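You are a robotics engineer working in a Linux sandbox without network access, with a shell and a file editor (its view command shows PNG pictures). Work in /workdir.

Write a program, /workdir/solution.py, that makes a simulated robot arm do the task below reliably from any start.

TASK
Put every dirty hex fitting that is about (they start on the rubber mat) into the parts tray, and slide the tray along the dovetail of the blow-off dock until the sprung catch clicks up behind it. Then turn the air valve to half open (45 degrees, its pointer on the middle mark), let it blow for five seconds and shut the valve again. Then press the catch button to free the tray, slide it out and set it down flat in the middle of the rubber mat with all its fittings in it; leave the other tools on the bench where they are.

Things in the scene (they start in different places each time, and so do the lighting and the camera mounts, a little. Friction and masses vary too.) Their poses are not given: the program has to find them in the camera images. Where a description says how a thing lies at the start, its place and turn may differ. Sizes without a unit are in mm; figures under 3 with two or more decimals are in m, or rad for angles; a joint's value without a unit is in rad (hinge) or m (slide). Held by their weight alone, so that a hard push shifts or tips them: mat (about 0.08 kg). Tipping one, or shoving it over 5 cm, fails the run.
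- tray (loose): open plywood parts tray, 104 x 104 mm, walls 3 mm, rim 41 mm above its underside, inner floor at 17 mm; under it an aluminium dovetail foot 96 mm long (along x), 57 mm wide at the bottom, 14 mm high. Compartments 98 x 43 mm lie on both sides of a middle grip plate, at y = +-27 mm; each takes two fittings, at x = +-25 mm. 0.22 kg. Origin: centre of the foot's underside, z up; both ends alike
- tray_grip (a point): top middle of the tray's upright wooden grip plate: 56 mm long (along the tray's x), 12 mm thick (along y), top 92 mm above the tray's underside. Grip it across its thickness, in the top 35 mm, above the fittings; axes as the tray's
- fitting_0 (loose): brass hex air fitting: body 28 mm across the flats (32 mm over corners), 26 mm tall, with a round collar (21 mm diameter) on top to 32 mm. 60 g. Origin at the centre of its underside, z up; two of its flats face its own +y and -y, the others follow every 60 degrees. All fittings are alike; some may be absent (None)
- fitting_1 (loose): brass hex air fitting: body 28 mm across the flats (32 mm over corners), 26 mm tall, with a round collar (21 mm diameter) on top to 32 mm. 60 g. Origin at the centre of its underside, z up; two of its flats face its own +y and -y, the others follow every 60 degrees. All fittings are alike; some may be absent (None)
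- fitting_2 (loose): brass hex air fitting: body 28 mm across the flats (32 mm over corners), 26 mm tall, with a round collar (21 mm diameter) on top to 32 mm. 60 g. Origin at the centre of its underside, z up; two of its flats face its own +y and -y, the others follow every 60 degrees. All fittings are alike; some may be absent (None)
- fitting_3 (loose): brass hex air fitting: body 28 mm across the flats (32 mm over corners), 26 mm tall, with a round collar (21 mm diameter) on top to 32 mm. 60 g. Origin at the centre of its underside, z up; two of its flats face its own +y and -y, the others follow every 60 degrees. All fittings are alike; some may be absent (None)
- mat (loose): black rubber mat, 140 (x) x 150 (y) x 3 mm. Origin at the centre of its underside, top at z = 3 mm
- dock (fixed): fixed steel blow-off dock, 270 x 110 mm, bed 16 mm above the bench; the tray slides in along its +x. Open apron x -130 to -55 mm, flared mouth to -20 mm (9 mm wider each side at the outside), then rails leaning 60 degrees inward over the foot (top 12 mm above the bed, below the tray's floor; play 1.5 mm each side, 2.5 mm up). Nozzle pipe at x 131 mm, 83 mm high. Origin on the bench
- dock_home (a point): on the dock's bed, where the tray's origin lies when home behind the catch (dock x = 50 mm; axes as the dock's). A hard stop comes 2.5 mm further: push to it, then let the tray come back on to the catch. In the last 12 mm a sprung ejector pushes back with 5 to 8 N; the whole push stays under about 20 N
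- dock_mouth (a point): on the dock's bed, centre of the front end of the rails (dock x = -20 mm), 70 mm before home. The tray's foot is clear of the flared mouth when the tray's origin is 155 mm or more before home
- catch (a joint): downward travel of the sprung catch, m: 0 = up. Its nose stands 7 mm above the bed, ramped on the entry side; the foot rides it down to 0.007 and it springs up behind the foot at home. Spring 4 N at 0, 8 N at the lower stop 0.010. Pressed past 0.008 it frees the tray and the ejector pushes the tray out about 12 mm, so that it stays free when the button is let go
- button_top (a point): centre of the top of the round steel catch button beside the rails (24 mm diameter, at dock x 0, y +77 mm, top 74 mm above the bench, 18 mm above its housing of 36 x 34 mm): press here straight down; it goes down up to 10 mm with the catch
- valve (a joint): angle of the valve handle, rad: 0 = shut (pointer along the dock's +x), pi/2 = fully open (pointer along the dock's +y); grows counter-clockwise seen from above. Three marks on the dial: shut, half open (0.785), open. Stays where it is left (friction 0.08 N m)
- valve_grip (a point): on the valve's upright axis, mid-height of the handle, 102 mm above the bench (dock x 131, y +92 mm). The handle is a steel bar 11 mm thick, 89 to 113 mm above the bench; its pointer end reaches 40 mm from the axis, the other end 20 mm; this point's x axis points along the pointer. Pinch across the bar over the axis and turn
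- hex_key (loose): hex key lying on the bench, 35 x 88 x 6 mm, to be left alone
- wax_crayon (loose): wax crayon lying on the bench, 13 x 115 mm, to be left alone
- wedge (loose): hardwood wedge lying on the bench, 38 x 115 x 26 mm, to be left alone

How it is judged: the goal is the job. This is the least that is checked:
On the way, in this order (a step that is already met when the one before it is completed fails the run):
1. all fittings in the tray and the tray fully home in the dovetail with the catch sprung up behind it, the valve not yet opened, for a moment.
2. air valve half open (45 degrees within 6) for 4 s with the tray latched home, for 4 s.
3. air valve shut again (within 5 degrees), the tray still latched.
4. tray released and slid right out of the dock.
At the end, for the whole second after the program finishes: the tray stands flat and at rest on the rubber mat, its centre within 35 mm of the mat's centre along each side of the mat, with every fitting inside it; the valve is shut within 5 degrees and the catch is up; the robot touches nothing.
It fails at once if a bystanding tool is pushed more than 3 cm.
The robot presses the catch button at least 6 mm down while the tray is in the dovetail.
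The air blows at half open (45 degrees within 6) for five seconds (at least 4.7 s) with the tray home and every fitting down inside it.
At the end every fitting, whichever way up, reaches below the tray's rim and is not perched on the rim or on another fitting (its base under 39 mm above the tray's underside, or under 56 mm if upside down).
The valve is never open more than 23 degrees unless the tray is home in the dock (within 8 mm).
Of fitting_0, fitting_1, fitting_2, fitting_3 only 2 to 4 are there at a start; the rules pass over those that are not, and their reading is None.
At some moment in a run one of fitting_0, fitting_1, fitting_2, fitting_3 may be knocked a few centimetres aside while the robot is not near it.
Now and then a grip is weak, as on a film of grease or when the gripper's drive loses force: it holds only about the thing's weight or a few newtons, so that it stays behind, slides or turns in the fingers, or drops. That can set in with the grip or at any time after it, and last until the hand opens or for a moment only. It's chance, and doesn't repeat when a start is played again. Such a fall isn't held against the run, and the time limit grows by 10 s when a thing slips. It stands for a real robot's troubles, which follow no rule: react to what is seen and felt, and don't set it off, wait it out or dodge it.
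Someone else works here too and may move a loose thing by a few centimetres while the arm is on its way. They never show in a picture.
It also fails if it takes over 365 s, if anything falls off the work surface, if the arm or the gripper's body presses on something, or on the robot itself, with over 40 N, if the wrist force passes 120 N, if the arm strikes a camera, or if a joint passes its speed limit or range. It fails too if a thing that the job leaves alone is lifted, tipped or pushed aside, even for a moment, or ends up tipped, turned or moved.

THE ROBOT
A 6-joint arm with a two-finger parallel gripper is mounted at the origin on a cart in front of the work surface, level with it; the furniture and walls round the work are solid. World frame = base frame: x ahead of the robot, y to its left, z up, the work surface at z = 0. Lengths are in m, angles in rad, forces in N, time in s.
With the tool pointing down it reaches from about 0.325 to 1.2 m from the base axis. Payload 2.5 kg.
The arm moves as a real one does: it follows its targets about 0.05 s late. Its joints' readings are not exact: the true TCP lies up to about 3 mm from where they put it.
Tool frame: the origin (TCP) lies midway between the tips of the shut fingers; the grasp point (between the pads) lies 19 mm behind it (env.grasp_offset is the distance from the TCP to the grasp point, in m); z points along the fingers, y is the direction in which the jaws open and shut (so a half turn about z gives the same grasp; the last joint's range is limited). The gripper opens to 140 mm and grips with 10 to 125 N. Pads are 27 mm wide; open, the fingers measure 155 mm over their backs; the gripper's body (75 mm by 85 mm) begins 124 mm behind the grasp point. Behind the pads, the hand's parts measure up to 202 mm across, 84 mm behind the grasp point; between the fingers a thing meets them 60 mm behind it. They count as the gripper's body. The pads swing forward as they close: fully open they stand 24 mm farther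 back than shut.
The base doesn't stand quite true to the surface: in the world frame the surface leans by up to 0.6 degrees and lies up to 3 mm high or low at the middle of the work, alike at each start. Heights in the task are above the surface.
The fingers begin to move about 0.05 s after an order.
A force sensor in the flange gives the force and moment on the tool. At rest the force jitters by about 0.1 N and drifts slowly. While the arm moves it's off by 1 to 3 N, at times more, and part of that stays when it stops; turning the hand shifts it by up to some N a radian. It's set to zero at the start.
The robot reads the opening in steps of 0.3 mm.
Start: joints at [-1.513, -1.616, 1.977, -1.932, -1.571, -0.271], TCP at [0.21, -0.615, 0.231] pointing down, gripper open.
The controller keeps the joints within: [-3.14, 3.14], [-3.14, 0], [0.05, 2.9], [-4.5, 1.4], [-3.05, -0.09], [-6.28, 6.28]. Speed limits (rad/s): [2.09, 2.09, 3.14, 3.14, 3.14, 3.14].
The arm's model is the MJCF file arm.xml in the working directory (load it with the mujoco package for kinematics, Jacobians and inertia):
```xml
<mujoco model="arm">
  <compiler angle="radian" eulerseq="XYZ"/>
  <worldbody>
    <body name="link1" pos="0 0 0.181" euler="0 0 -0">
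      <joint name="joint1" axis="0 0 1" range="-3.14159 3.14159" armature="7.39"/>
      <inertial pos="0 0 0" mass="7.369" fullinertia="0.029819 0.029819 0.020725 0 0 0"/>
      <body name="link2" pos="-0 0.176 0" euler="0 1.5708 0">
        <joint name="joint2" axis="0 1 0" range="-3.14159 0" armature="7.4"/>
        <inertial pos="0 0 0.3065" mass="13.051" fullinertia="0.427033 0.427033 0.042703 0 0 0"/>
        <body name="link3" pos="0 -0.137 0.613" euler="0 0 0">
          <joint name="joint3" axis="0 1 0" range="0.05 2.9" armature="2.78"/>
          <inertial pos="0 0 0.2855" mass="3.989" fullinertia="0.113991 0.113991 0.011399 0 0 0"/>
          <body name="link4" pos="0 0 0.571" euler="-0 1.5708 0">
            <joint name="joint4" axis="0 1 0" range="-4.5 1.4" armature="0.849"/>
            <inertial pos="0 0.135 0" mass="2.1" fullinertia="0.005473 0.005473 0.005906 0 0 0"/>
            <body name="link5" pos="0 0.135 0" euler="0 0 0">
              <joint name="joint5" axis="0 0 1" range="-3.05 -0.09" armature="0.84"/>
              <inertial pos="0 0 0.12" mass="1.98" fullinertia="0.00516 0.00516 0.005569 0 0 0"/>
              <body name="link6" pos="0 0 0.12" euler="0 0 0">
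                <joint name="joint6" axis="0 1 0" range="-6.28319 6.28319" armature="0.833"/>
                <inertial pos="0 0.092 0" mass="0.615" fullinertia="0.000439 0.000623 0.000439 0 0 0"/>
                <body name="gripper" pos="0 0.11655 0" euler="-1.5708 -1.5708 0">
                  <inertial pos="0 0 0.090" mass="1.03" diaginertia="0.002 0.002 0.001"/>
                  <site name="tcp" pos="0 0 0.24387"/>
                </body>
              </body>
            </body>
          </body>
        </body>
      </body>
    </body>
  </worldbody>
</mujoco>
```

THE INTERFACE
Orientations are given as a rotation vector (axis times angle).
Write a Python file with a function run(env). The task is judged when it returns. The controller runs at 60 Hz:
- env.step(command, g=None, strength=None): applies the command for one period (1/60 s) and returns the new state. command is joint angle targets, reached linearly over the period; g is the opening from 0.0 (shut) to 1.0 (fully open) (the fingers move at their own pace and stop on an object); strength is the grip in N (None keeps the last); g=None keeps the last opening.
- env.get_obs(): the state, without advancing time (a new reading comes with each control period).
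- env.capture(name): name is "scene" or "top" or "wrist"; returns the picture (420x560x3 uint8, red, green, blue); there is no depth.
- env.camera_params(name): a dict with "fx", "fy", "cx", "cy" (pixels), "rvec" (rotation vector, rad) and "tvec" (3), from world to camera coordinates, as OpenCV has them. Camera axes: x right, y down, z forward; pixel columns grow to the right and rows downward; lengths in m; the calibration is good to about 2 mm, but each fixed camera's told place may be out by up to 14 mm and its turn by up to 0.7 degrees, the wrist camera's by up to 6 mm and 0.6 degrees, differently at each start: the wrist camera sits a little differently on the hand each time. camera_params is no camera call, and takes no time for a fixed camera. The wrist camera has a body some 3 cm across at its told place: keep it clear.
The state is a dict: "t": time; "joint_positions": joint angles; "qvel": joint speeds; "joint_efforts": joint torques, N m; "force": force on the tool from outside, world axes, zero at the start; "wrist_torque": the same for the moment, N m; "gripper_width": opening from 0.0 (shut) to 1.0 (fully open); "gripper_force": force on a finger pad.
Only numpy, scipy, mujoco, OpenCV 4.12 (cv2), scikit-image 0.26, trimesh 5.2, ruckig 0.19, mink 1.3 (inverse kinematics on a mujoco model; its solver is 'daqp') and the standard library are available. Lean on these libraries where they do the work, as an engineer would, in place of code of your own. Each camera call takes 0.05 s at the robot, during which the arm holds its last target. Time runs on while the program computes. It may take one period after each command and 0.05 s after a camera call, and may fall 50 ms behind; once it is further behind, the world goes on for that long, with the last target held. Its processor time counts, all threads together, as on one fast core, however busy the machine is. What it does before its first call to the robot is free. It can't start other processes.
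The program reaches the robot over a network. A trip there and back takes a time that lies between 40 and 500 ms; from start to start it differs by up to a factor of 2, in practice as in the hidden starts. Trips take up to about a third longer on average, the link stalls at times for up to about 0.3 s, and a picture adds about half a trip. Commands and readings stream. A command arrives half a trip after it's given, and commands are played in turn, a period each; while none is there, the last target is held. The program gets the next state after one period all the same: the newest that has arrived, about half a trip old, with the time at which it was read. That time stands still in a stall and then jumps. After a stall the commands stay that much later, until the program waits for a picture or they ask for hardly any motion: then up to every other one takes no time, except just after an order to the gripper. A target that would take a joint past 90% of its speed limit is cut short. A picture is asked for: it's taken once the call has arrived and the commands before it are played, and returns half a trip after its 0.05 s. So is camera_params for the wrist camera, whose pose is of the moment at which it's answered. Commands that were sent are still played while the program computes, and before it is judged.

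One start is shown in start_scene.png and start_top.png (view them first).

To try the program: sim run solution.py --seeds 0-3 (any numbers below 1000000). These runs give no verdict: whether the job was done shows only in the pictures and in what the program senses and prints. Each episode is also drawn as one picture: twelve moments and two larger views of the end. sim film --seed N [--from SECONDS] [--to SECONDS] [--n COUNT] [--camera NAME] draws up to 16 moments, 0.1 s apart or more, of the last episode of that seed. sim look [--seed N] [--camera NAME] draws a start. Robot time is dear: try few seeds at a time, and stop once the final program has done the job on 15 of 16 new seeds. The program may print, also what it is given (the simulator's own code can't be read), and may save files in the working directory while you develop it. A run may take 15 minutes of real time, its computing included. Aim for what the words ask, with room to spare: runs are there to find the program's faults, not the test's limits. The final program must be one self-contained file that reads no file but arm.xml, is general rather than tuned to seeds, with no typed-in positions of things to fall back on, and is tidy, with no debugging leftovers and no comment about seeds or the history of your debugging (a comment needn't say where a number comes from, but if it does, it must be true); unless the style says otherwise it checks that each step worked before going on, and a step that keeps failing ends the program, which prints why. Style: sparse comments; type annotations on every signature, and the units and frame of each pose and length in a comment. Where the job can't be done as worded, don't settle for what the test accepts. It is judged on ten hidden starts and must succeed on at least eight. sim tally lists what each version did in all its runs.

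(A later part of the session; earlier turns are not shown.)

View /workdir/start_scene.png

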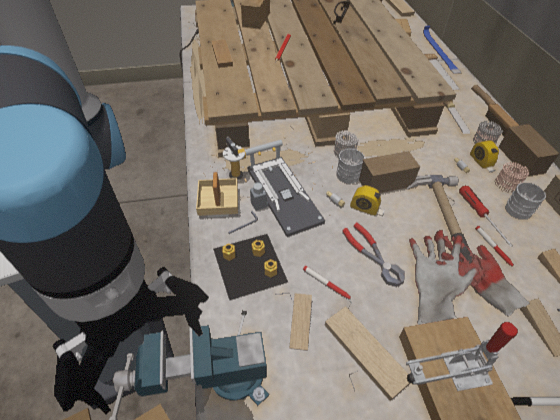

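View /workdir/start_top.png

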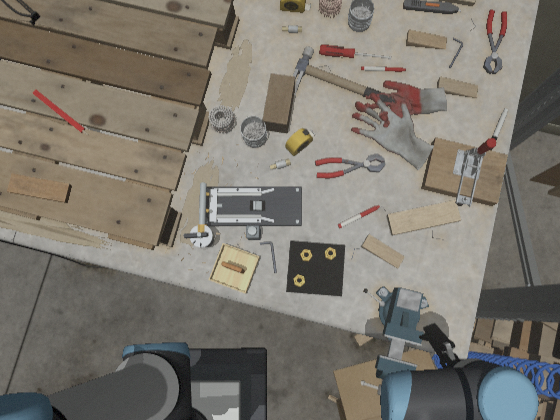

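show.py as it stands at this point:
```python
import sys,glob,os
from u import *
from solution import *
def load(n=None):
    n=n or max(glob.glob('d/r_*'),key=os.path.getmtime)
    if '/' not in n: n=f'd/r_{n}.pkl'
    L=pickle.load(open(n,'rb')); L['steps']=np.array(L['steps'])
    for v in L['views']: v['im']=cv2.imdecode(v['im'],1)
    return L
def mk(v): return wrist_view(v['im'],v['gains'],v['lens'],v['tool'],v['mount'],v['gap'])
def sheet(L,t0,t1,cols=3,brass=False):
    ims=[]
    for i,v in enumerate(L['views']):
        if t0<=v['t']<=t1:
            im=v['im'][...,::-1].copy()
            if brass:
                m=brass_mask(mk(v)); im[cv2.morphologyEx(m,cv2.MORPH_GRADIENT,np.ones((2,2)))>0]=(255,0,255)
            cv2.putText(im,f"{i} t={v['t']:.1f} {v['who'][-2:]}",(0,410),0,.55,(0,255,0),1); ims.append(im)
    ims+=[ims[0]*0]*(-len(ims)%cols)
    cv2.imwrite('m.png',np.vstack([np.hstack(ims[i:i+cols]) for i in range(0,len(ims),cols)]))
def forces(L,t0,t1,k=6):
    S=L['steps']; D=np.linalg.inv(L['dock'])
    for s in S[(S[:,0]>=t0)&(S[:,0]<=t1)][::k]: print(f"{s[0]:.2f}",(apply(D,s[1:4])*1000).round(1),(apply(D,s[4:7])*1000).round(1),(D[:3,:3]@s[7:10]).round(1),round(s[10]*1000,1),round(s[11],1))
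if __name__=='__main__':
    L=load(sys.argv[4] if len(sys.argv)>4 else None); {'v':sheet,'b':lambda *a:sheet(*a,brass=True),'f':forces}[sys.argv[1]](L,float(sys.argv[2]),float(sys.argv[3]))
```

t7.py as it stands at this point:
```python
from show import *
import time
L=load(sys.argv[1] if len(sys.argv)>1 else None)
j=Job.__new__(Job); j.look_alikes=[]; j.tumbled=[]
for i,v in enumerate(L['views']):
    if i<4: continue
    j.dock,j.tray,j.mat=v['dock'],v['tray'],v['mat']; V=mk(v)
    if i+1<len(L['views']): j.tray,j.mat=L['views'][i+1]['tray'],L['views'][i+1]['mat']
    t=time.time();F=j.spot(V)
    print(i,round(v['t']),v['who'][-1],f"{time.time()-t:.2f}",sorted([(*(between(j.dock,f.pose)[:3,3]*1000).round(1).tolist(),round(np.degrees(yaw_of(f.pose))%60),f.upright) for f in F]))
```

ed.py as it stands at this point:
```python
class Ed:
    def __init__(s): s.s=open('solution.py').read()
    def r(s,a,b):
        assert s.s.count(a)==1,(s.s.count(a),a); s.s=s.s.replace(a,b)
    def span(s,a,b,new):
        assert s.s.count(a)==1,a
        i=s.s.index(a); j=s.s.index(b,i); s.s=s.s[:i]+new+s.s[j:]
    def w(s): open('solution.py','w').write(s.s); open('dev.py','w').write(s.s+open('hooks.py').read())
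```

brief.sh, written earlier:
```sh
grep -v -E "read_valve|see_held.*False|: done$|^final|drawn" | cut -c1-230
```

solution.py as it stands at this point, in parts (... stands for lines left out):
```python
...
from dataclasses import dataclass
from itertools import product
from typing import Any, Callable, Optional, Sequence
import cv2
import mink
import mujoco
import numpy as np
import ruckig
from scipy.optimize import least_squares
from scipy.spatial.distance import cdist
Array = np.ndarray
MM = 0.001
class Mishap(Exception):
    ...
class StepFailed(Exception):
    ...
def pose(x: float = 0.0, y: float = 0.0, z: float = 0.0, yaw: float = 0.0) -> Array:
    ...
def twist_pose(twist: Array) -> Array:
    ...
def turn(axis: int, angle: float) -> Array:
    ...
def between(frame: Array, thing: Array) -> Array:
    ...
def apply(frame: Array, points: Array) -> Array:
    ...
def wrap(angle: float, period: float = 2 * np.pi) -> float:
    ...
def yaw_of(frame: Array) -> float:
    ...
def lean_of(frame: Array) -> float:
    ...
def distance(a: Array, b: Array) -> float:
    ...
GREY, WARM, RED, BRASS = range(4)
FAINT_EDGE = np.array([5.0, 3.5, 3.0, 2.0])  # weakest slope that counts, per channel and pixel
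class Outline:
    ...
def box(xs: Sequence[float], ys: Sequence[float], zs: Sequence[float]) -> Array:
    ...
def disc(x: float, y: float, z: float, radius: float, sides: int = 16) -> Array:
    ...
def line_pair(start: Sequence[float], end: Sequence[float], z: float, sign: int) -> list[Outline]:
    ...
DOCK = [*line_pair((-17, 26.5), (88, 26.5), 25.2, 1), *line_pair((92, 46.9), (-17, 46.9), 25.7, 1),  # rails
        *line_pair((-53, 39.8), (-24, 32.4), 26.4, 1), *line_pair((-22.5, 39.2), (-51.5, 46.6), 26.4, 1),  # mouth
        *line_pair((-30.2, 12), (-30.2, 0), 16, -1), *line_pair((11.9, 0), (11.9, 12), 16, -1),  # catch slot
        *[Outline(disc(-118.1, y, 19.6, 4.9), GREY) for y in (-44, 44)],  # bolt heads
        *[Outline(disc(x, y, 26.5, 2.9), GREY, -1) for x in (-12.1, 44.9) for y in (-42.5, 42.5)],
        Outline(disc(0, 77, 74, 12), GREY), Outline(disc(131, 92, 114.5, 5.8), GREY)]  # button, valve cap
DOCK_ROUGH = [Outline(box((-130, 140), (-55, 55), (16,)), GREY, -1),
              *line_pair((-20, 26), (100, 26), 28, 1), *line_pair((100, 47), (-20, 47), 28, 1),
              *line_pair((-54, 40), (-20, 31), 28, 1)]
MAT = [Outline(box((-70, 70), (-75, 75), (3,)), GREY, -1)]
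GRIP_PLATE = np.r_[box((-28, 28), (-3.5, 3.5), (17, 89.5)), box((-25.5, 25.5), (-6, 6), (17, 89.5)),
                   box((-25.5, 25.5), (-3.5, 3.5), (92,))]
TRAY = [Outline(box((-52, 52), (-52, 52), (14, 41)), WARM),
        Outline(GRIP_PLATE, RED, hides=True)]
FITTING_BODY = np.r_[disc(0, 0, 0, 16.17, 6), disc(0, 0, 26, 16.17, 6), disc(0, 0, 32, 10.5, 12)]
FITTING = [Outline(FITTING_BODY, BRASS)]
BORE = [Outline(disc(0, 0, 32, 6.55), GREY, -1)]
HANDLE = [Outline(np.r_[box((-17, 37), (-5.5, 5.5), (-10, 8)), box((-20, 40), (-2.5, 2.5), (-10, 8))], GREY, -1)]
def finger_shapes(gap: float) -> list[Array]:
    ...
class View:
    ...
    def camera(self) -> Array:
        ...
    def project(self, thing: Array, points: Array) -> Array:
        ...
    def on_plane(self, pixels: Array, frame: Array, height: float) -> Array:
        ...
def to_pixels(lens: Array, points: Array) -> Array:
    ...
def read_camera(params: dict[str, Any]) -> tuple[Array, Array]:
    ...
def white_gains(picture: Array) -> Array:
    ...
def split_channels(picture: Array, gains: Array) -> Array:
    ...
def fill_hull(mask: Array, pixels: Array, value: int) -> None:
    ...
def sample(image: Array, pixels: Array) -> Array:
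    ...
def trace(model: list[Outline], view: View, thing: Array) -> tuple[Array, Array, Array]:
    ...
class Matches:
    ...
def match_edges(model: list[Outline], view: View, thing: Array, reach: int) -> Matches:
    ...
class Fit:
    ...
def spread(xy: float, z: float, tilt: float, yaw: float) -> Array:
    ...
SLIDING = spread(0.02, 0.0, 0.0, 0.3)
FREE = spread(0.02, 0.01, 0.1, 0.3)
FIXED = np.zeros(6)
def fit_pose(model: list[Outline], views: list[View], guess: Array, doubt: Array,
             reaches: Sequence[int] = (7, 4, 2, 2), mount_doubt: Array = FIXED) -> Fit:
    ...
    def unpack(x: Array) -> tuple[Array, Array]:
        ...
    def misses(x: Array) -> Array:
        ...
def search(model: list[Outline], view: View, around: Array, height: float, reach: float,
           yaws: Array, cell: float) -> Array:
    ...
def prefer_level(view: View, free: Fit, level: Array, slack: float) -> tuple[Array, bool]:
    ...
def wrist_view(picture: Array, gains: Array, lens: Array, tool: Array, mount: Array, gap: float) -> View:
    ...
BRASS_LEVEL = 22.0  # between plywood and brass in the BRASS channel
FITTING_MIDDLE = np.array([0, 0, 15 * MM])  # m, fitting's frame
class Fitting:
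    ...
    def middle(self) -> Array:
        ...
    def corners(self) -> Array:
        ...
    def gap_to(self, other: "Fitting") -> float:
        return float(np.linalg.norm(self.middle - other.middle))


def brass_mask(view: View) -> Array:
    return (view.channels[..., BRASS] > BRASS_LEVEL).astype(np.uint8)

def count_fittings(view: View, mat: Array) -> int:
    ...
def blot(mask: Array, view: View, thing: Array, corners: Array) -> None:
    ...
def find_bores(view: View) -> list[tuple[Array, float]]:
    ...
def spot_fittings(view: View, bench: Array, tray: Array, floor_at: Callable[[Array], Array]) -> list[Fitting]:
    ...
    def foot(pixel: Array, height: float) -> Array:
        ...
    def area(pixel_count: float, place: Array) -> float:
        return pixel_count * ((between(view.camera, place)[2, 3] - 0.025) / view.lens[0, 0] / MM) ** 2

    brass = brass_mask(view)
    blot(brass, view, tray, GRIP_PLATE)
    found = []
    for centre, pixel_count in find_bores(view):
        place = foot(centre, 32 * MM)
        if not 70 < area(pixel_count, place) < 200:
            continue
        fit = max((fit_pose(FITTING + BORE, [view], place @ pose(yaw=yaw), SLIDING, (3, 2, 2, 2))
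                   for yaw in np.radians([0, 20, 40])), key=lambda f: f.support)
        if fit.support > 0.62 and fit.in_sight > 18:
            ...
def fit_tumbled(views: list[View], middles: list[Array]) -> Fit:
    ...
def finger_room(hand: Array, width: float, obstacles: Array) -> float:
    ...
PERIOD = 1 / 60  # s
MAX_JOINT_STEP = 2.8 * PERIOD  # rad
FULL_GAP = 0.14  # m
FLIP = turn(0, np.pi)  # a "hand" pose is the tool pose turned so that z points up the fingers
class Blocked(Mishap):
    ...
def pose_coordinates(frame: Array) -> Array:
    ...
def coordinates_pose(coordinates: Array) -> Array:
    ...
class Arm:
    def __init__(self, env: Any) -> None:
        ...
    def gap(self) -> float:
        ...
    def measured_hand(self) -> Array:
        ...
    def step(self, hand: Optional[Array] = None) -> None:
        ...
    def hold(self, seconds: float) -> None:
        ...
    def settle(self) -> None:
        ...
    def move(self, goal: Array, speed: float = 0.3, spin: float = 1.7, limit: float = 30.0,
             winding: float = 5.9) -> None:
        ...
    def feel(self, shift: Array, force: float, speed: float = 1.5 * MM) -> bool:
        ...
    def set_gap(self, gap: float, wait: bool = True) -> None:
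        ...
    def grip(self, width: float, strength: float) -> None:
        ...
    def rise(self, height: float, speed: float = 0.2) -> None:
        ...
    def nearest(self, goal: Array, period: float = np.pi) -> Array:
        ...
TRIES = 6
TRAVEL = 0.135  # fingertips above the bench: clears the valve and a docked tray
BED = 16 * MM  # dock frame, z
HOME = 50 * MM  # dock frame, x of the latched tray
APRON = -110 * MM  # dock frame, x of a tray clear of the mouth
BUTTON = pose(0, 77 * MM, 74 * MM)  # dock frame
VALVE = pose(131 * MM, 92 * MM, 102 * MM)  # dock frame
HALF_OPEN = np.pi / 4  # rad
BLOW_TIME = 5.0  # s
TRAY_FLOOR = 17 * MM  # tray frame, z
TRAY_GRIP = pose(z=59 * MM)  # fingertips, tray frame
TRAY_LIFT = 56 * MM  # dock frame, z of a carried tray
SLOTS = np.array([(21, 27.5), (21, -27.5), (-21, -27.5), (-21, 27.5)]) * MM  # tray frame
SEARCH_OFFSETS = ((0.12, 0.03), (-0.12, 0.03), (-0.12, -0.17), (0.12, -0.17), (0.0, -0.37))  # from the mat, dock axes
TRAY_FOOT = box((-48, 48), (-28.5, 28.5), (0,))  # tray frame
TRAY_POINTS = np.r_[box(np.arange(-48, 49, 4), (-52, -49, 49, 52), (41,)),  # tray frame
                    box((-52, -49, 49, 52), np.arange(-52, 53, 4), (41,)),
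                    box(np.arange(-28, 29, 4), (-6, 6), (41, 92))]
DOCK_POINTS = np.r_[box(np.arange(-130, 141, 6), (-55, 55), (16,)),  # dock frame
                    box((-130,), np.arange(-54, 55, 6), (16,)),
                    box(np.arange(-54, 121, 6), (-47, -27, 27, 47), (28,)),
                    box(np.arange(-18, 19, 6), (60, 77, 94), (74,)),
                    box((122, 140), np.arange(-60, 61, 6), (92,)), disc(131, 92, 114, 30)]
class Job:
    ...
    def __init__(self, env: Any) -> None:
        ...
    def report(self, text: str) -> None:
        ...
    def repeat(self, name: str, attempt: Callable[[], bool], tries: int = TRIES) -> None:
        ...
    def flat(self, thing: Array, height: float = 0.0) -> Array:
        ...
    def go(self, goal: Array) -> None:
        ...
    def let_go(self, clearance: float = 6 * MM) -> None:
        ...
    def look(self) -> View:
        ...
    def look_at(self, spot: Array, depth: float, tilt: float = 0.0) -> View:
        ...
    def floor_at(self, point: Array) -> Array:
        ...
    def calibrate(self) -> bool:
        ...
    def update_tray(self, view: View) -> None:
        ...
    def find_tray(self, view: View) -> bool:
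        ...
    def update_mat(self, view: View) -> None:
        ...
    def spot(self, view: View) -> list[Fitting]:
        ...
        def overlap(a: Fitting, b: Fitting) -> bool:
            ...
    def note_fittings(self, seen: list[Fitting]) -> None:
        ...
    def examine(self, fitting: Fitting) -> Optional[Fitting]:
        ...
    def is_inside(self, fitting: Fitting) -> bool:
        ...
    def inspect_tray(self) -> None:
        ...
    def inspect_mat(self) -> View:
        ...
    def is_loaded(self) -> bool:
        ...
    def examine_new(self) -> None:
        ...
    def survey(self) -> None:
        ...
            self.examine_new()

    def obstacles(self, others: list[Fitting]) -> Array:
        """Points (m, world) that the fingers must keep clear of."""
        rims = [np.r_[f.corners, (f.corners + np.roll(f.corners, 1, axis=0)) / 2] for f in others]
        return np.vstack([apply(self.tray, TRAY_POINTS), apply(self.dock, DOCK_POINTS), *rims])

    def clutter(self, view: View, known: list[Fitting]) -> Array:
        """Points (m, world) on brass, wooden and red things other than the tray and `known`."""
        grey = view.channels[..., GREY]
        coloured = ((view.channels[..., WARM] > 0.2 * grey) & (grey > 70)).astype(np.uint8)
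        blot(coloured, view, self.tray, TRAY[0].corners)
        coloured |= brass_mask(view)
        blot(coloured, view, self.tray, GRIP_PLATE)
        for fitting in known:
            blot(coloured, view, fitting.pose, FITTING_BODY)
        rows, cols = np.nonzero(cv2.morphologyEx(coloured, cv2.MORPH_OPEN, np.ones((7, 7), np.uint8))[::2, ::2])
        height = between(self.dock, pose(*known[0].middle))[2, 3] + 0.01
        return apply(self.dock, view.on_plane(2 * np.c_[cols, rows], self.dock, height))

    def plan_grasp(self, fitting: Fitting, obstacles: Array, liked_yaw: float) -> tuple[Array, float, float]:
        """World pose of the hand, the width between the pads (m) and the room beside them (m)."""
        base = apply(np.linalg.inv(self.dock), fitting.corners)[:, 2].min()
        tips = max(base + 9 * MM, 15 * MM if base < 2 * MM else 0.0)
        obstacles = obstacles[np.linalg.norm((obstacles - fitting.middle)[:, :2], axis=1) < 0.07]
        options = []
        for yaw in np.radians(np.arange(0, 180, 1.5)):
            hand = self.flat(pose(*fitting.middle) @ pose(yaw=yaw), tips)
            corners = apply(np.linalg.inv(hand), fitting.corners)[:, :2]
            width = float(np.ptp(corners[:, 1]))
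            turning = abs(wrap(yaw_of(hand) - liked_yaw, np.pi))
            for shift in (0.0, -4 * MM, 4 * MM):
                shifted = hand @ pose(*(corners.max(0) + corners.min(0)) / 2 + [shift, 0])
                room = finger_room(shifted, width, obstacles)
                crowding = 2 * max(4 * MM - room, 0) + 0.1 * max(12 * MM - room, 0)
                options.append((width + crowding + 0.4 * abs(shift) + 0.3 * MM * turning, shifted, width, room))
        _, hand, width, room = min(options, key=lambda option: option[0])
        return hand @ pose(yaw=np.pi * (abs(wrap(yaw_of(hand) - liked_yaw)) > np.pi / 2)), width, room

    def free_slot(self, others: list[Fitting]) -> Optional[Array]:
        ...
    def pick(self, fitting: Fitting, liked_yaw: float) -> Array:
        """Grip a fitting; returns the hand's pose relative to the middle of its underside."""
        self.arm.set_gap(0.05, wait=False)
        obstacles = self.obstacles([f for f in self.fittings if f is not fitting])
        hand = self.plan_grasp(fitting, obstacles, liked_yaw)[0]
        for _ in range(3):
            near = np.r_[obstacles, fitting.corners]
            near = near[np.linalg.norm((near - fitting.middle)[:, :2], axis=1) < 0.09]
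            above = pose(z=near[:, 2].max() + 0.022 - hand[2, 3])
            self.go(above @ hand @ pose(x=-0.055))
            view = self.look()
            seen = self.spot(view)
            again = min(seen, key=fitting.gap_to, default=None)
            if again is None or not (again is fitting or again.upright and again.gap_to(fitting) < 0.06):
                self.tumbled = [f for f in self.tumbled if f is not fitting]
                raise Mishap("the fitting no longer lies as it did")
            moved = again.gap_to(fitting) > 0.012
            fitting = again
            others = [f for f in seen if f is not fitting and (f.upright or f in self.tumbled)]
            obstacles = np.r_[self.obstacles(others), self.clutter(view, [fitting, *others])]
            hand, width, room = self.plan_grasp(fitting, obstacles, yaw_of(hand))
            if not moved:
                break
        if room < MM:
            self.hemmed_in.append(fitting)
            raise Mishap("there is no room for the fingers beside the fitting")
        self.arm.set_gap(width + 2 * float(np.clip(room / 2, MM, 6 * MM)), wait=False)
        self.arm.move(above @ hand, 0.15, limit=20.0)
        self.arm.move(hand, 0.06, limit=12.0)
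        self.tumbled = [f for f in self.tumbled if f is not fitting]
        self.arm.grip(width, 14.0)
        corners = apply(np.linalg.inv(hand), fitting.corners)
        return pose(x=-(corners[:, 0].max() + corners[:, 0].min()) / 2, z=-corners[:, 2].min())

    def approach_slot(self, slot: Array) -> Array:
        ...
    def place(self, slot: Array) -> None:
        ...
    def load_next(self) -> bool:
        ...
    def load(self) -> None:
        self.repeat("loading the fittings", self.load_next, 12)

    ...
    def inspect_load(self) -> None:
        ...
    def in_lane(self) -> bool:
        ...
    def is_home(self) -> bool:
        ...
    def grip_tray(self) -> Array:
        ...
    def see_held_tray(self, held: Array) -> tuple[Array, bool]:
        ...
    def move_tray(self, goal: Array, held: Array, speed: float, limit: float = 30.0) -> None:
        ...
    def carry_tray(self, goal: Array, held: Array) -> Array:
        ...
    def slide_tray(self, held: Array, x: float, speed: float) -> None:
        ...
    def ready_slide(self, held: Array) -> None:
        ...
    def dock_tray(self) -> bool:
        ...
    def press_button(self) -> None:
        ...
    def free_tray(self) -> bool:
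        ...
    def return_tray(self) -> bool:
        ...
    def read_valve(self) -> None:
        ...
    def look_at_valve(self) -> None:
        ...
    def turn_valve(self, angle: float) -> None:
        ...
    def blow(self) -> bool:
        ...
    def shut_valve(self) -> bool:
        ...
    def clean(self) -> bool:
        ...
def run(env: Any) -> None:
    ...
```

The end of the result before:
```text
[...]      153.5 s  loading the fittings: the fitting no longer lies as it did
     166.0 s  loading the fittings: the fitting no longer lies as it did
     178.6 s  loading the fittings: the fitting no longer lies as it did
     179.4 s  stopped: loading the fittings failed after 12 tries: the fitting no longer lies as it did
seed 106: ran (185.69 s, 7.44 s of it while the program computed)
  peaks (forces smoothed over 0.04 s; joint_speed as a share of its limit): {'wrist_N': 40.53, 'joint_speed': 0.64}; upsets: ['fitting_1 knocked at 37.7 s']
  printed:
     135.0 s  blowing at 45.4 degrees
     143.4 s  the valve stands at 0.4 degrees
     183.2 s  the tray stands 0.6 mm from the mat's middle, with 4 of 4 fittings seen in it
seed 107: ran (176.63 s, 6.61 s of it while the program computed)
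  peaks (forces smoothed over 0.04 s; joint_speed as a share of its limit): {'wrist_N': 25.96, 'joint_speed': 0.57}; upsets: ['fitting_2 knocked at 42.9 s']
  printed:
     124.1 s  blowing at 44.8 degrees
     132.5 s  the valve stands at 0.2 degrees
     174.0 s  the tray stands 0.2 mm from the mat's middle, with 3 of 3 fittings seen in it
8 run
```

```bash
cd /workdir; ls pics | tail -12; sed 's/self.load_next, 12/self.load_next, 2/' dev.py > devf.py; sim run devf.py --seeds 104 | sh brief.sh; python show.py b 14 40
```

View /workdir/m.png

```text
look_51.png
look_52.png
look_53.png
look_54.png
look_55.png
look_6.png
look_7.png
look_8.png
look_9.png
part_0_0.png
part_1_0.png
part_2_5.png
seed 104: ran (34.5 s, 2.57 s of it while the program computed)
  peaks (forces smoothed over 0.04 s; joint_speed as a share of its limit): {'wrist_N': 6.27, 'joint_speed': 0.62}; upsets: ['fitting_0 knocked at 24.3 s']
  printed:
          [12.8] calibrate [ 649.5 -164.5   -0.1] yaw 84.77 lean 0.42 lag 0.00
          [15.4] inspect_tray [ 10.  202.1   0. ] yaw 7.52 lean 0.00[]
      18.0 s  0 of 4 fittings are in the tray
      21.2 s  loading the fittings: there is no room for the fingers beside the fitting
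          [25.2] inspect_tray [ 10.  202.4   0. ] yaw 7.53 lean 0.00[]
      27.7 s  0 of 4 fittings are in the tray
      30.9 s  loading the fittings: there is no room for the fingers beside the fitting
      31.9 s  stopped: loading the fittings failed after 2 tries: there is no room for the fingers beside the fitting
    final on mat [ 27.7 237.5   0. ] yaw 93.51 lean 0.00
    d/r_230090240.pkl
1 run
```

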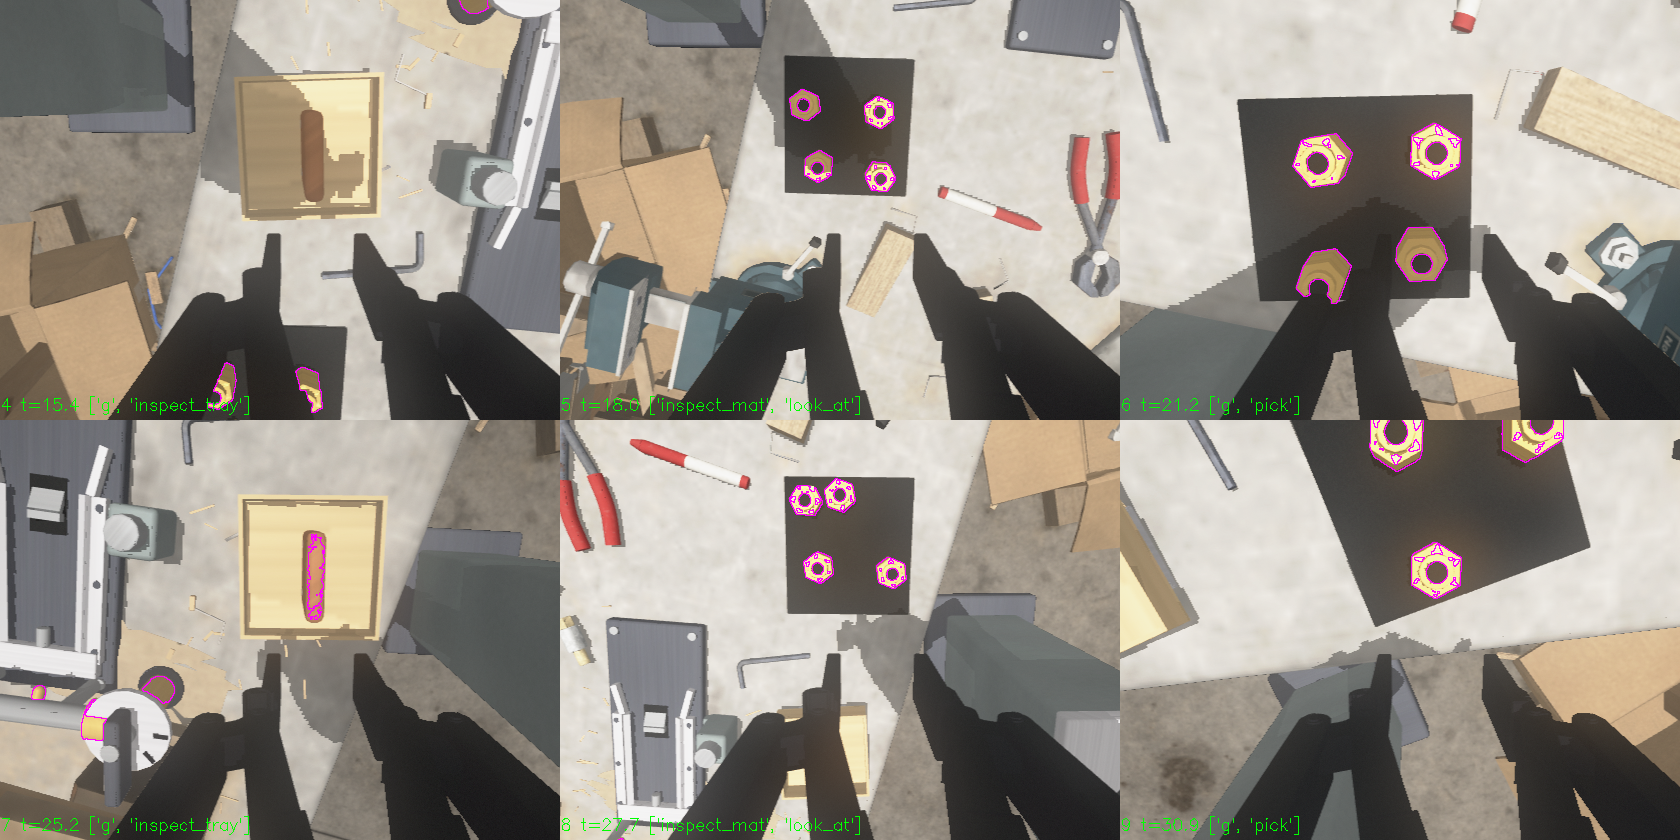

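```bash
cd /workdir; sed 's/self.load_next, 12/self.load_next, 5/' dev.py > devf.py; sim run devf.py --seeds 105 | sh brief.sh; python show.py b 35 92; python t7.py | tail -12
```

View /workdir/m.png

```text
seed 105: ran (95.81 s, 4.12 s of it while the program computed)
  peaks (forces smoothed over 0.04 s; joint_speed as a share of its limit): {'wrist_N': 6.32, 'joint_speed': 0.57}; upsets: ['tray was moved 29 mm at 9.1 s', 'fitting_1 knocked at 29.1 s']
  printed:
          [12.2] calibrate [ 643.5 -152.5   -0.2] yaw 89.97 lean 0.43 lag 0.00
          [16.7] inspect_tray [ 23.2 199.8   0. ] yaw 12.95 lean 0.00[]
      19.1 s  0 of 3 fittings are in the tray
          [25.2] grip 27.3 15.8 lag 0.50
          [36.4] inspect_tray [ 23.1 199.8   0. ] yaw 12.91 lean 0.00[(True, [21.2, 27.1, 17.0])]
      38.9 s  1 of 3 fittings are in the tray
      42.1 s  loading the fittings: the fitting no longer lies as it did
          [47.5] inspect_tray [ 23.1 199.7   0. ] yaw 12.93 lean 0.00[(True, [21.1, 26.9, 17.0])]
      49.9 s  1 of 3 fittings are in the tray
          [57.8] grip 27.3 16.0 lag 0.57
          [70.9] inspect_tray [ 23.2 199.8   0. ] yaw 12.92 lean 0.00[(True, [20.9, 26.9, 17.0]), (True, [21.3, -27.6, 17.0])]
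          [75.1] examine [-134.9  305.8    0. ] yaw -21.49 lean 0.00True
      75.1 s  2 of 3 fittings are in the tray
      80.1 s  loading the fittings: the fitting no longer lies as it did
          [85.3] inspect_tray [ 23.2 199.8   0. ] yaw 12.86 lean 0.00[(True, [21.0, 26.9, 17.0]), (True, [21.4, -27.5, 17.0])]
      87.7 s  2 of 3 fittings are in the tray
      92.7 s  loading the fittings: the fitting no longer lies as it did
      93.5 s  stopped: loading the fittings failed after 5 tries: the fitting no longer lies as it did
    final on mat [ 33.  202.4   0. ] yaw 102.31 lean 0.00
    d/r_230301834.pkl
1 run
11 42 pick 0.13 [(-134.0, 303.2, 0.0, 30, False)]
12 47 inspect_tray 0.29 [(37.6, 230.7, 17.0, 12, True)]
13 50 look_at 0.30 [(-214.2, 205.9, 3.0, 54, True), (-134.3, 306.7, -0.0, 10, True)]
14 55 pick 0.14 [(-214.2, 206.0, 3.0, 54, True)]
15 62 place 0.14 [(38.0, 230.7, 17.0, 12, True)]
16 71 inspect_tray 0.35 [(37.6, 230.7, 17.0, 11, True), (50.1, 177.7, 17.0, 12, True)]
17 73 look_at 0.10 [(-134.3, 303.3, 0.0, 30, False)]
18 75 look_at 0.12 [(-134.9, 305.8, 0.0, 8, True)]
19 80 pick 0.10 [(-134.0, 303.3, 0.0, 30, False)]
20 85 inspect_tray 0.32 [(37.7, 230.7, 17.0, 12, True), (50.2, 177.7, 17.0, 12, True)]
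21 88 look_at 0.14 [(-134.5, 306.6, -0.0, 10, True)]
22 93 pick 0.12 [(-134.0, 303.2, 0.0, 30, False)]
```

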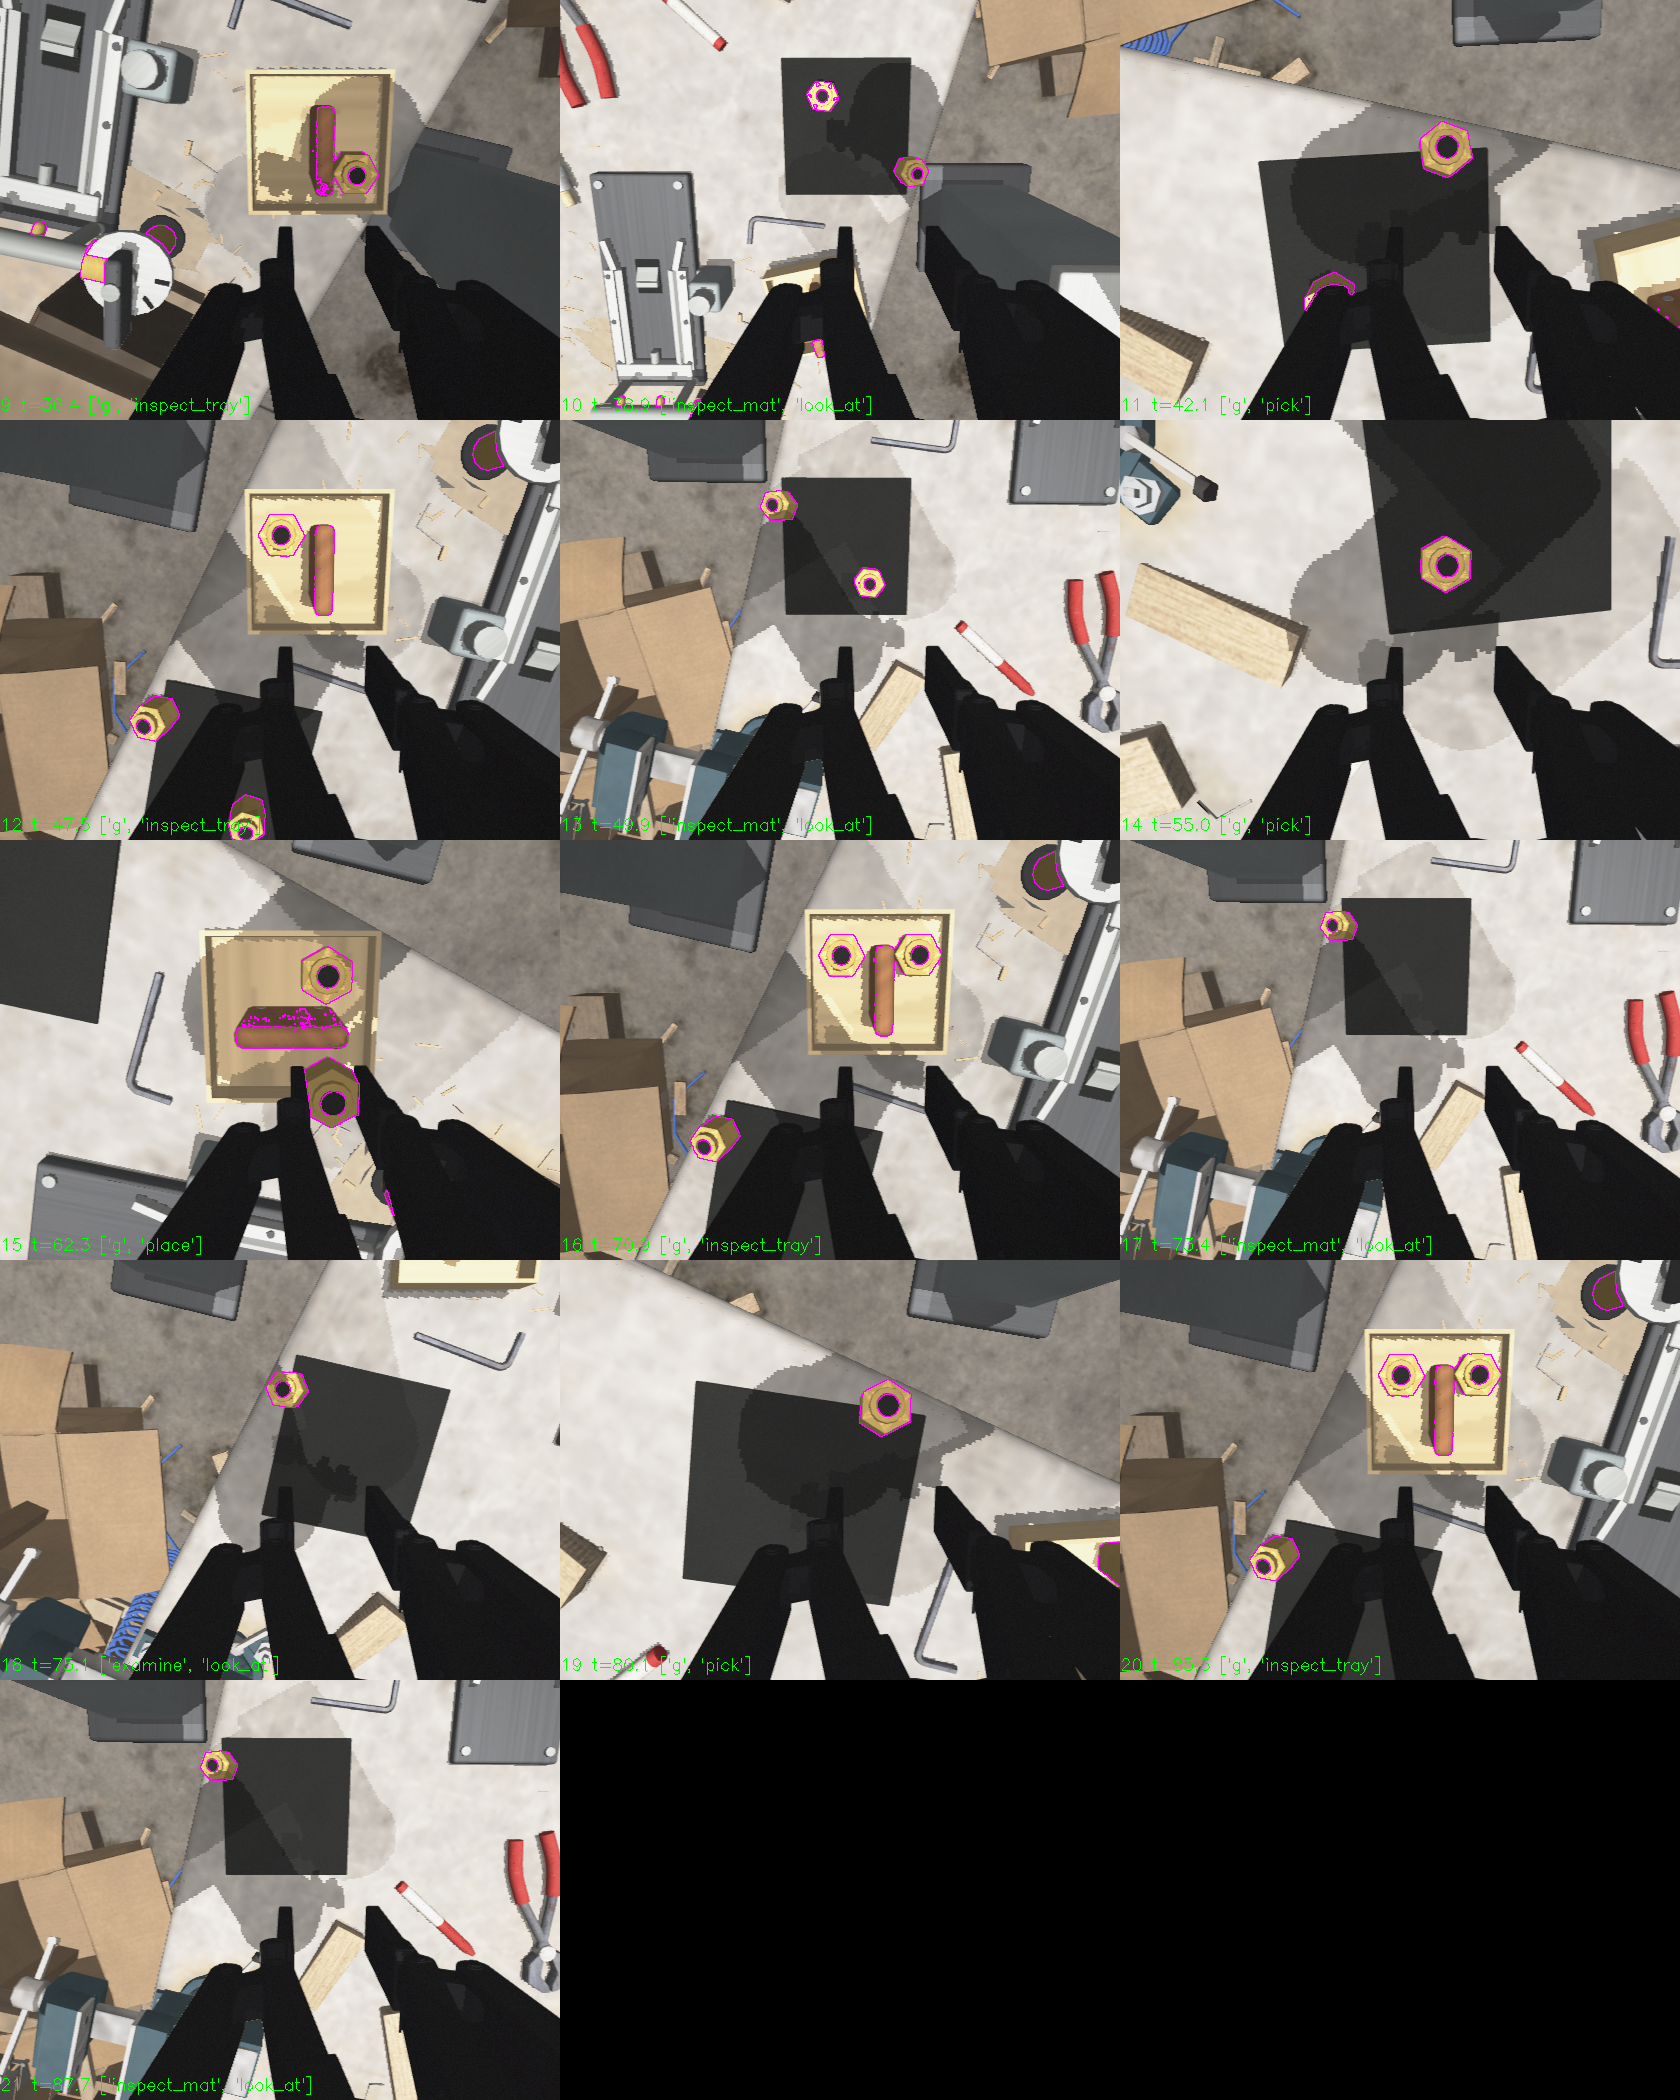

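```bash
cd /workdir; python - <<'E'
from ed import Ed
e=Ed()
e.r('''        if fit.support > 0.62 and fit.in_sight > 18:''','''        if fit.support < 0.8:  # it may stand on the edge of something
            leaning = fit_pose(FITTING + BORE, [view], fit.thing, spread(0.02, 0.0, 0.2, 0.3), (5, 4, 3, 2, 2))
            if leaning.support > fit.support + 0.15 and lean_of(between(place, leaning.thing)) < 0.35:
                fit = leaning
        if fit.support > 0.62 and fit.in_sight > 18:''')
e.span("    def clutter(","        base = apply(np.linalg.inv(self.dock), fitting.corners)",'''    def clutter(self, view: View, known: list[Fitting]) -> tuple[Array, Array]:
        """Points (m, world) on brass other than `known`, and on what looks like wood or paint."""
        grey = view.channels[..., GREY]
        brass = brass_mask(view)
        blot(brass, view, self.tray, GRIP_PLATE)
        tools = ((view.channels[..., WARM] > 0.2 * grey) & (grey > 90)).astype(np.uint8)
        blot(tools, view, self.tray, TRAY[0].corners)
        blot(tools, view, self.mat, MAT[0].corners)
        height = between(self.dock, pose(*known[0].middle))[2, 3] + 0.01
        points = []
        for mask in (brass, tools):
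            for fitting in known:
                blot(mask, view, fitting.pose, FITTING_BODY)
            rows, cols = np.nonzero(cv2.morphologyEx(mask, cv2.MORPH_OPEN, np.ones((7, 7), np.uint8))[::2, ::2])
            points.append(apply(self.dock, view.on_plane(2 * np.c_[cols, rows], self.dock, height)))
        return points[0], points[1]

    def plan_grasp(self, fitting: Fitting, obstacles: Array, suspects: Array,
                   liked_yaw: float) -> tuple[Array, float, float]:
        """World pose of the hand, the width between the pads (m) and the room (m) between them and
        the obstacles. The fingers also keep away from `suspects` (m, world) as far as they can."""
''')
e.r("        obstacles = obstacles[np.linalg.norm((obstacles - fitting.middle)[:, :2], axis=1) < 0.07]\n","        obstacles, suspects = fitting.near(obstacles, 0.07), fitting.near(suspects, 0.045)\n")
e.r('''                crowding = 2 * max(4 * MM - room, 0) + 0.1 * max(12 * MM - room, 0)
''','''                crowding = (2 * max(4 * MM - room, 0) + 0.1 * max(12 * MM - room, 0)
                            + 0.5 * max(8 * MM - finger_room(shifted, width, suspects), 0))
''')
e.r('''        return float(np.linalg.norm(self.middle - other.middle))
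''','''        return float(np.linalg.norm(self.middle - other.middle))

    def near(self, points: Array, radius: float) -> Array:
        """Those of the points (m, world) within `radius` m of it horizontally."""
        return points[np.linalg.norm((points - self.middle)[:, :2], axis=1) < radius]
''')
e.r('''            near = np.r_[obstacles, fitting.corners]
            near = near[np.linalg.norm((near - fitting.middle)[:, :2], axis=1) < 0.09]
            above = pose(z=near[:, 2].max() + 0.022 - hand[2, 3])
''','''            tallest = fitting.near(np.r_[obstacles, fitting.corners], 0.09)[:, 2].max()
            above = pose(z=tallest + 0.022 - hand[2, 3])
''')
e.r("self.plan_grasp(fitting, obstacles, liked_yaw)[0]","self.plan_grasp(fitting, obstacles, np.empty((0, 3)), liked_yaw)[0]")
e.span("            if again is None or not (again is fitting","            if not moved:",'''            if again is None or again.gap_to(fitting) > (0.06 if again.upright else 0.005):
                self.tumbled = [f for f in self.tumbled if f is not fitting]
                raise Mishap("the fitting no longer lies as it did")
            moved = again.gap_to(fitting) > 0.012
            fitting = again if again.upright else fitting
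            others = [f for f in seen if f is not again and (f.upright or f in self.tumbled)]
            brass, suspects = self.clutter(view, [fitting, *others])
            obstacles = np.r_[self.obstacles(others), brass]
            hand, width, room = self.plan_grasp(fitting, obstacles, suspects, yaw_of(hand))
''')
e.r('''        self.arm.set_gap(width + 2 * float''','''        room = min(room, finger_room(hand, width, suspects) + 6 * MM)
        self.arm.set_gap(width + 2 * float''')
e.r("np.clip(room / 2, MM, 6 * MM)","np.clip(room / 2, 1.5 * MM, 6 * MM)")
e.w()
E
python t7.py 230301834 | tail -12; cat > t11.py <<'E'
from show import *
j=Job.__new__(Job); j.look_alikes=[]; j.tumbled=[]
for n in sorted(glob.glob('d/r_*')):
  L=load(n);out=[]
  for i,v in enumerate(L['views']):
    if v['who'][-1]!='pick': continue
    j.dock,j.tray,j.mat=v['dock'],v['tray'],v['mat']; V=mk(v); F=j.spot(V)
    if not F: continue
    p=apply(v['tool']@FLIP,np.array([.055,0,0])); f=min(F,key=lambda f:np.hypot(*(f.middle-p)[:2]))
    if not f.upright: continue
    O=[g for g in F if g is not f and g.upright]; b,s=j.clutter(V,[f,*O])
    h,w,r=j.plan_grasp(f,np.r_[j.obstacles(O),b],s,yaw_of(v['tool'])); out.append((round(w*1000),round(r*1000),round(finger_room(h,w,s)*1000)))
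  print(n,out)
E
python t11.py
```

```text
11 42 pick 0.22 [(-134.2, 299.1, 0.0, 6, True)]
12 47 inspect_tray 0.34 [(-136.8, 299.6, 0.0, 7, True), (37.6, 230.7, 17.0, 12, True)]
13 50 look_at 0.42 [(-214.2, 205.9, 3.0, 54, True), (-134.3, 300.0, 0.0, 6, True)]
14 55 pick 0.11 [(-214.2, 206.0, 3.0, 54, True)]
15 62 place 0.10 [(38.0, 230.7, 17.0, 12, True)]
16 71 inspect_tray 0.36 [(-136.8, 299.5, 0.0, 8, True), (37.6, 230.7, 17.0, 11, True), (50.1, 177.7, 17.0, 12, True)]
17 73 look_at 0.19 [(-134.5, 300.1, 0.0, 5, True)]
18 75 look_at 0.18 [(-134.8, 299.4, 0.0, 7, True)]
19 80 pick 0.18 [(-134.3, 299.4, 0.0, 6, True)]
20 85 inspect_tray 0.37 [(-136.7, 299.6, 0.0, 7, True), (37.7, 230.7, 17.0, 12, True), (50.2, 177.7, 17.0, 12, True)]
21 88 look_at 0.18 [(-134.5, 300.0, -0.0, 5, True)]
22 93 pick 0.15 [(-134.4, 299.4, -0.0, 6, True)]
d/r_224557616.pkl [(28, 30, 96), (30, 4, 100)]
d/r_224976581.pkl [(28, 31, 70), (28, 100, 100), (28, 100, 100)]
d/r_225662193.pkl [(28, 100, 97), (28, 100, 45)]
d/r_225774931.pkl [(28, 100, 90), (28, 100, 40)]
d/r_226082572.pkl [(28, 42, 68), (28, 100, 62)]
d/r_226269099.pkl [(28, 23, 80), (28, 100, 100), (28, 100, 26)]
d/r_226274460.pkl [(28, 35, 100), (28, 100, 92), (28, 100, 72)]
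d/r_226356815.pkl [(28, 29, 84), (28, 24, 100), (28, 100, 74)]
d/r_226835232.pkl [(28, 42, 100), (28, 25, 57), (28, 41, 51), (28, 100, 58)]
d/r_227214778.pkl [(28, 6, 71), (28, 18, 27), (28, 32, 72), (28, 33, 72), (28, 100, 25)]
d/r_227570419.pkl [(28, 34, 83), (28, 100, 26)]
d/r_227650812.pkl [(28, 29, 44), (28, 25, 100), (28, 100, 98), (28, 100, 98)]
d/r_228175708.pkl [(28, 42, 67), (28, 100, 63)]
d/r_228596636.pkl [(28, 28, 65), (28, 100, 100)]
d/r_228973525.pkl [(28, 38, 100), (28, 100, 10)]
d/r_230090240.pkl [(28, 32, 54), (28, 46, 49)]
d/r_230301834.pkl [(28, 29, 62), (28, 100, 67), (28, 100, 76), (29, 100, 67), (29, 100, 67)]
```

```bash
cd /workdir; sim run solution.py --seeds 104-105 | grep -v -E ": done$|drawn|are in the tray"; sim run solution.py --seeds 200-203 | grep -v -E ": done$|are in the tray"
```

```text
seed 104: ran (229.24 s, 10.03 s of it while the program computed)
  peaks (forces smoothed over 0.04 s; joint_speed as a share of its limit): {'wrist_N': 24.9, 'joint_speed': 0.62}; upsets: ['fitting_0 knocked at 28.9 s']
  printed:
      26.2 s  loading the fittings: the load slipped out of the fingers
      40.3 s  loading the fittings: the load slipped out of the fingers
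     175.5 s  blowing at 45.6 degrees
     184.1 s  the valve stands at 0.6 degrees
     226.2 s  the tray stands 0.7 mm from the mat's middle, with 4 of 4 fittings seen in it
seed 105: ran (190.29 s, 6.72 s of it while the program computed)
  peaks (forces smoothed over 0.04 s; joint_speed as a share of its limit): {'wrist_N': 26.35, 'joint_speed': 0.57}; upsets: ['tray was moved 29 mm at 9.1 s', 'fitting_1 knocked at 29.1 s']
  printed:
      69.0 s  loading the fittings: the load slipped out of the fingers
     139.2 s  blowing at 45.6 degrees
     147.7 s  the valve stands at 0.8 degrees
     187.8 s  the tray stands 0.4 mm from the mat's middle, with 3 of 3 fittings seen in it
2 run
seed 200: ran (150.64 s, 5.19 s of it while the program computed)
  peaks (forces smoothed over 0.04 s; joint_speed as a share of its limit): {'wrist_N': 27.25, 'joint_speed': 0.57}
  printed:
      98.5 s  blowing at 45.4 degrees
     107.0 s  the valve stands at 0.2 degrees
     148.1 s  the tray stands 0.3 mm from the mat's middle, with 2 of 2 fittings seen in it
seed 201: ran (151.62 s, 4.88 s of it while the program computed)
  peaks (forces smoothed over 0.04 s; joint_speed as a share of its limit): {'wrist_N': 24.55, 'joint_speed': 0.57}; upsets: ['fitting_2 knocked at 9.0 s']
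  printed:
      98.9 s  blowing at 45.4 degrees
     107.6 s  the valve stands at 0.5 degrees
     148.8 s  the tray stands 0.4 mm from the mat's middle, with 2 of 2 fittings seen in it
seed 202: ran (167.59 s, 5.87 s of it while the program computed)
  peaks (forces smoothed over 0.04 s; joint_speed as a share of its limit): {'wrist_N': 19.42, 'joint_speed': 0.57}; upsets: ['fitting_1 knocked at 33.6 s']
  printed:
      68.8 s  loading the fittings: a fitting is missing
      83.6 s  WARNING: 1 fitting(s) no longer to be seen on the bench; going on with the rest
     120.1 s  blowing at 45.8 degrees
     128.3 s  the valve stands at 0.4 degrees
     165.4 s  the tray stands 0.6 mm from the mat's middle, with 2 of 2 fittings seen in it
seed 203: ran (179.41 s, 6.87 s of it while the program computed)
  peaks (forces smoothed over 0.04 s; joint_speed as a share of its limit): {'wrist_N': 41.03, 'joint_speed': 0.57}; upsets: ['tray was moved 23 mm at 9.0 s', 'fitting_3 knocked at 12.3 s']
  printed:
      45.0 s  loading the fittings: the load slipped out of the fingers
     131.5 s  blowing at 45.1 degrees
     139.7 s  the valve stands at 0.5 degrees
     177.0 s  the tray stands 0.1 mm from the mat's middle, with 3 of 3 fittings seen in it
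seed 200 drawn, picture: /workdir/pics/film_35_200.png
seed 201 drawn, picture: /workdir/pics/film_35_201.png
seed 202 drawn, picture: /workdir/pics/film_35_202.png
seed 203 drawn, picture: /workdir/pics/film_35_203.png
4 run
```

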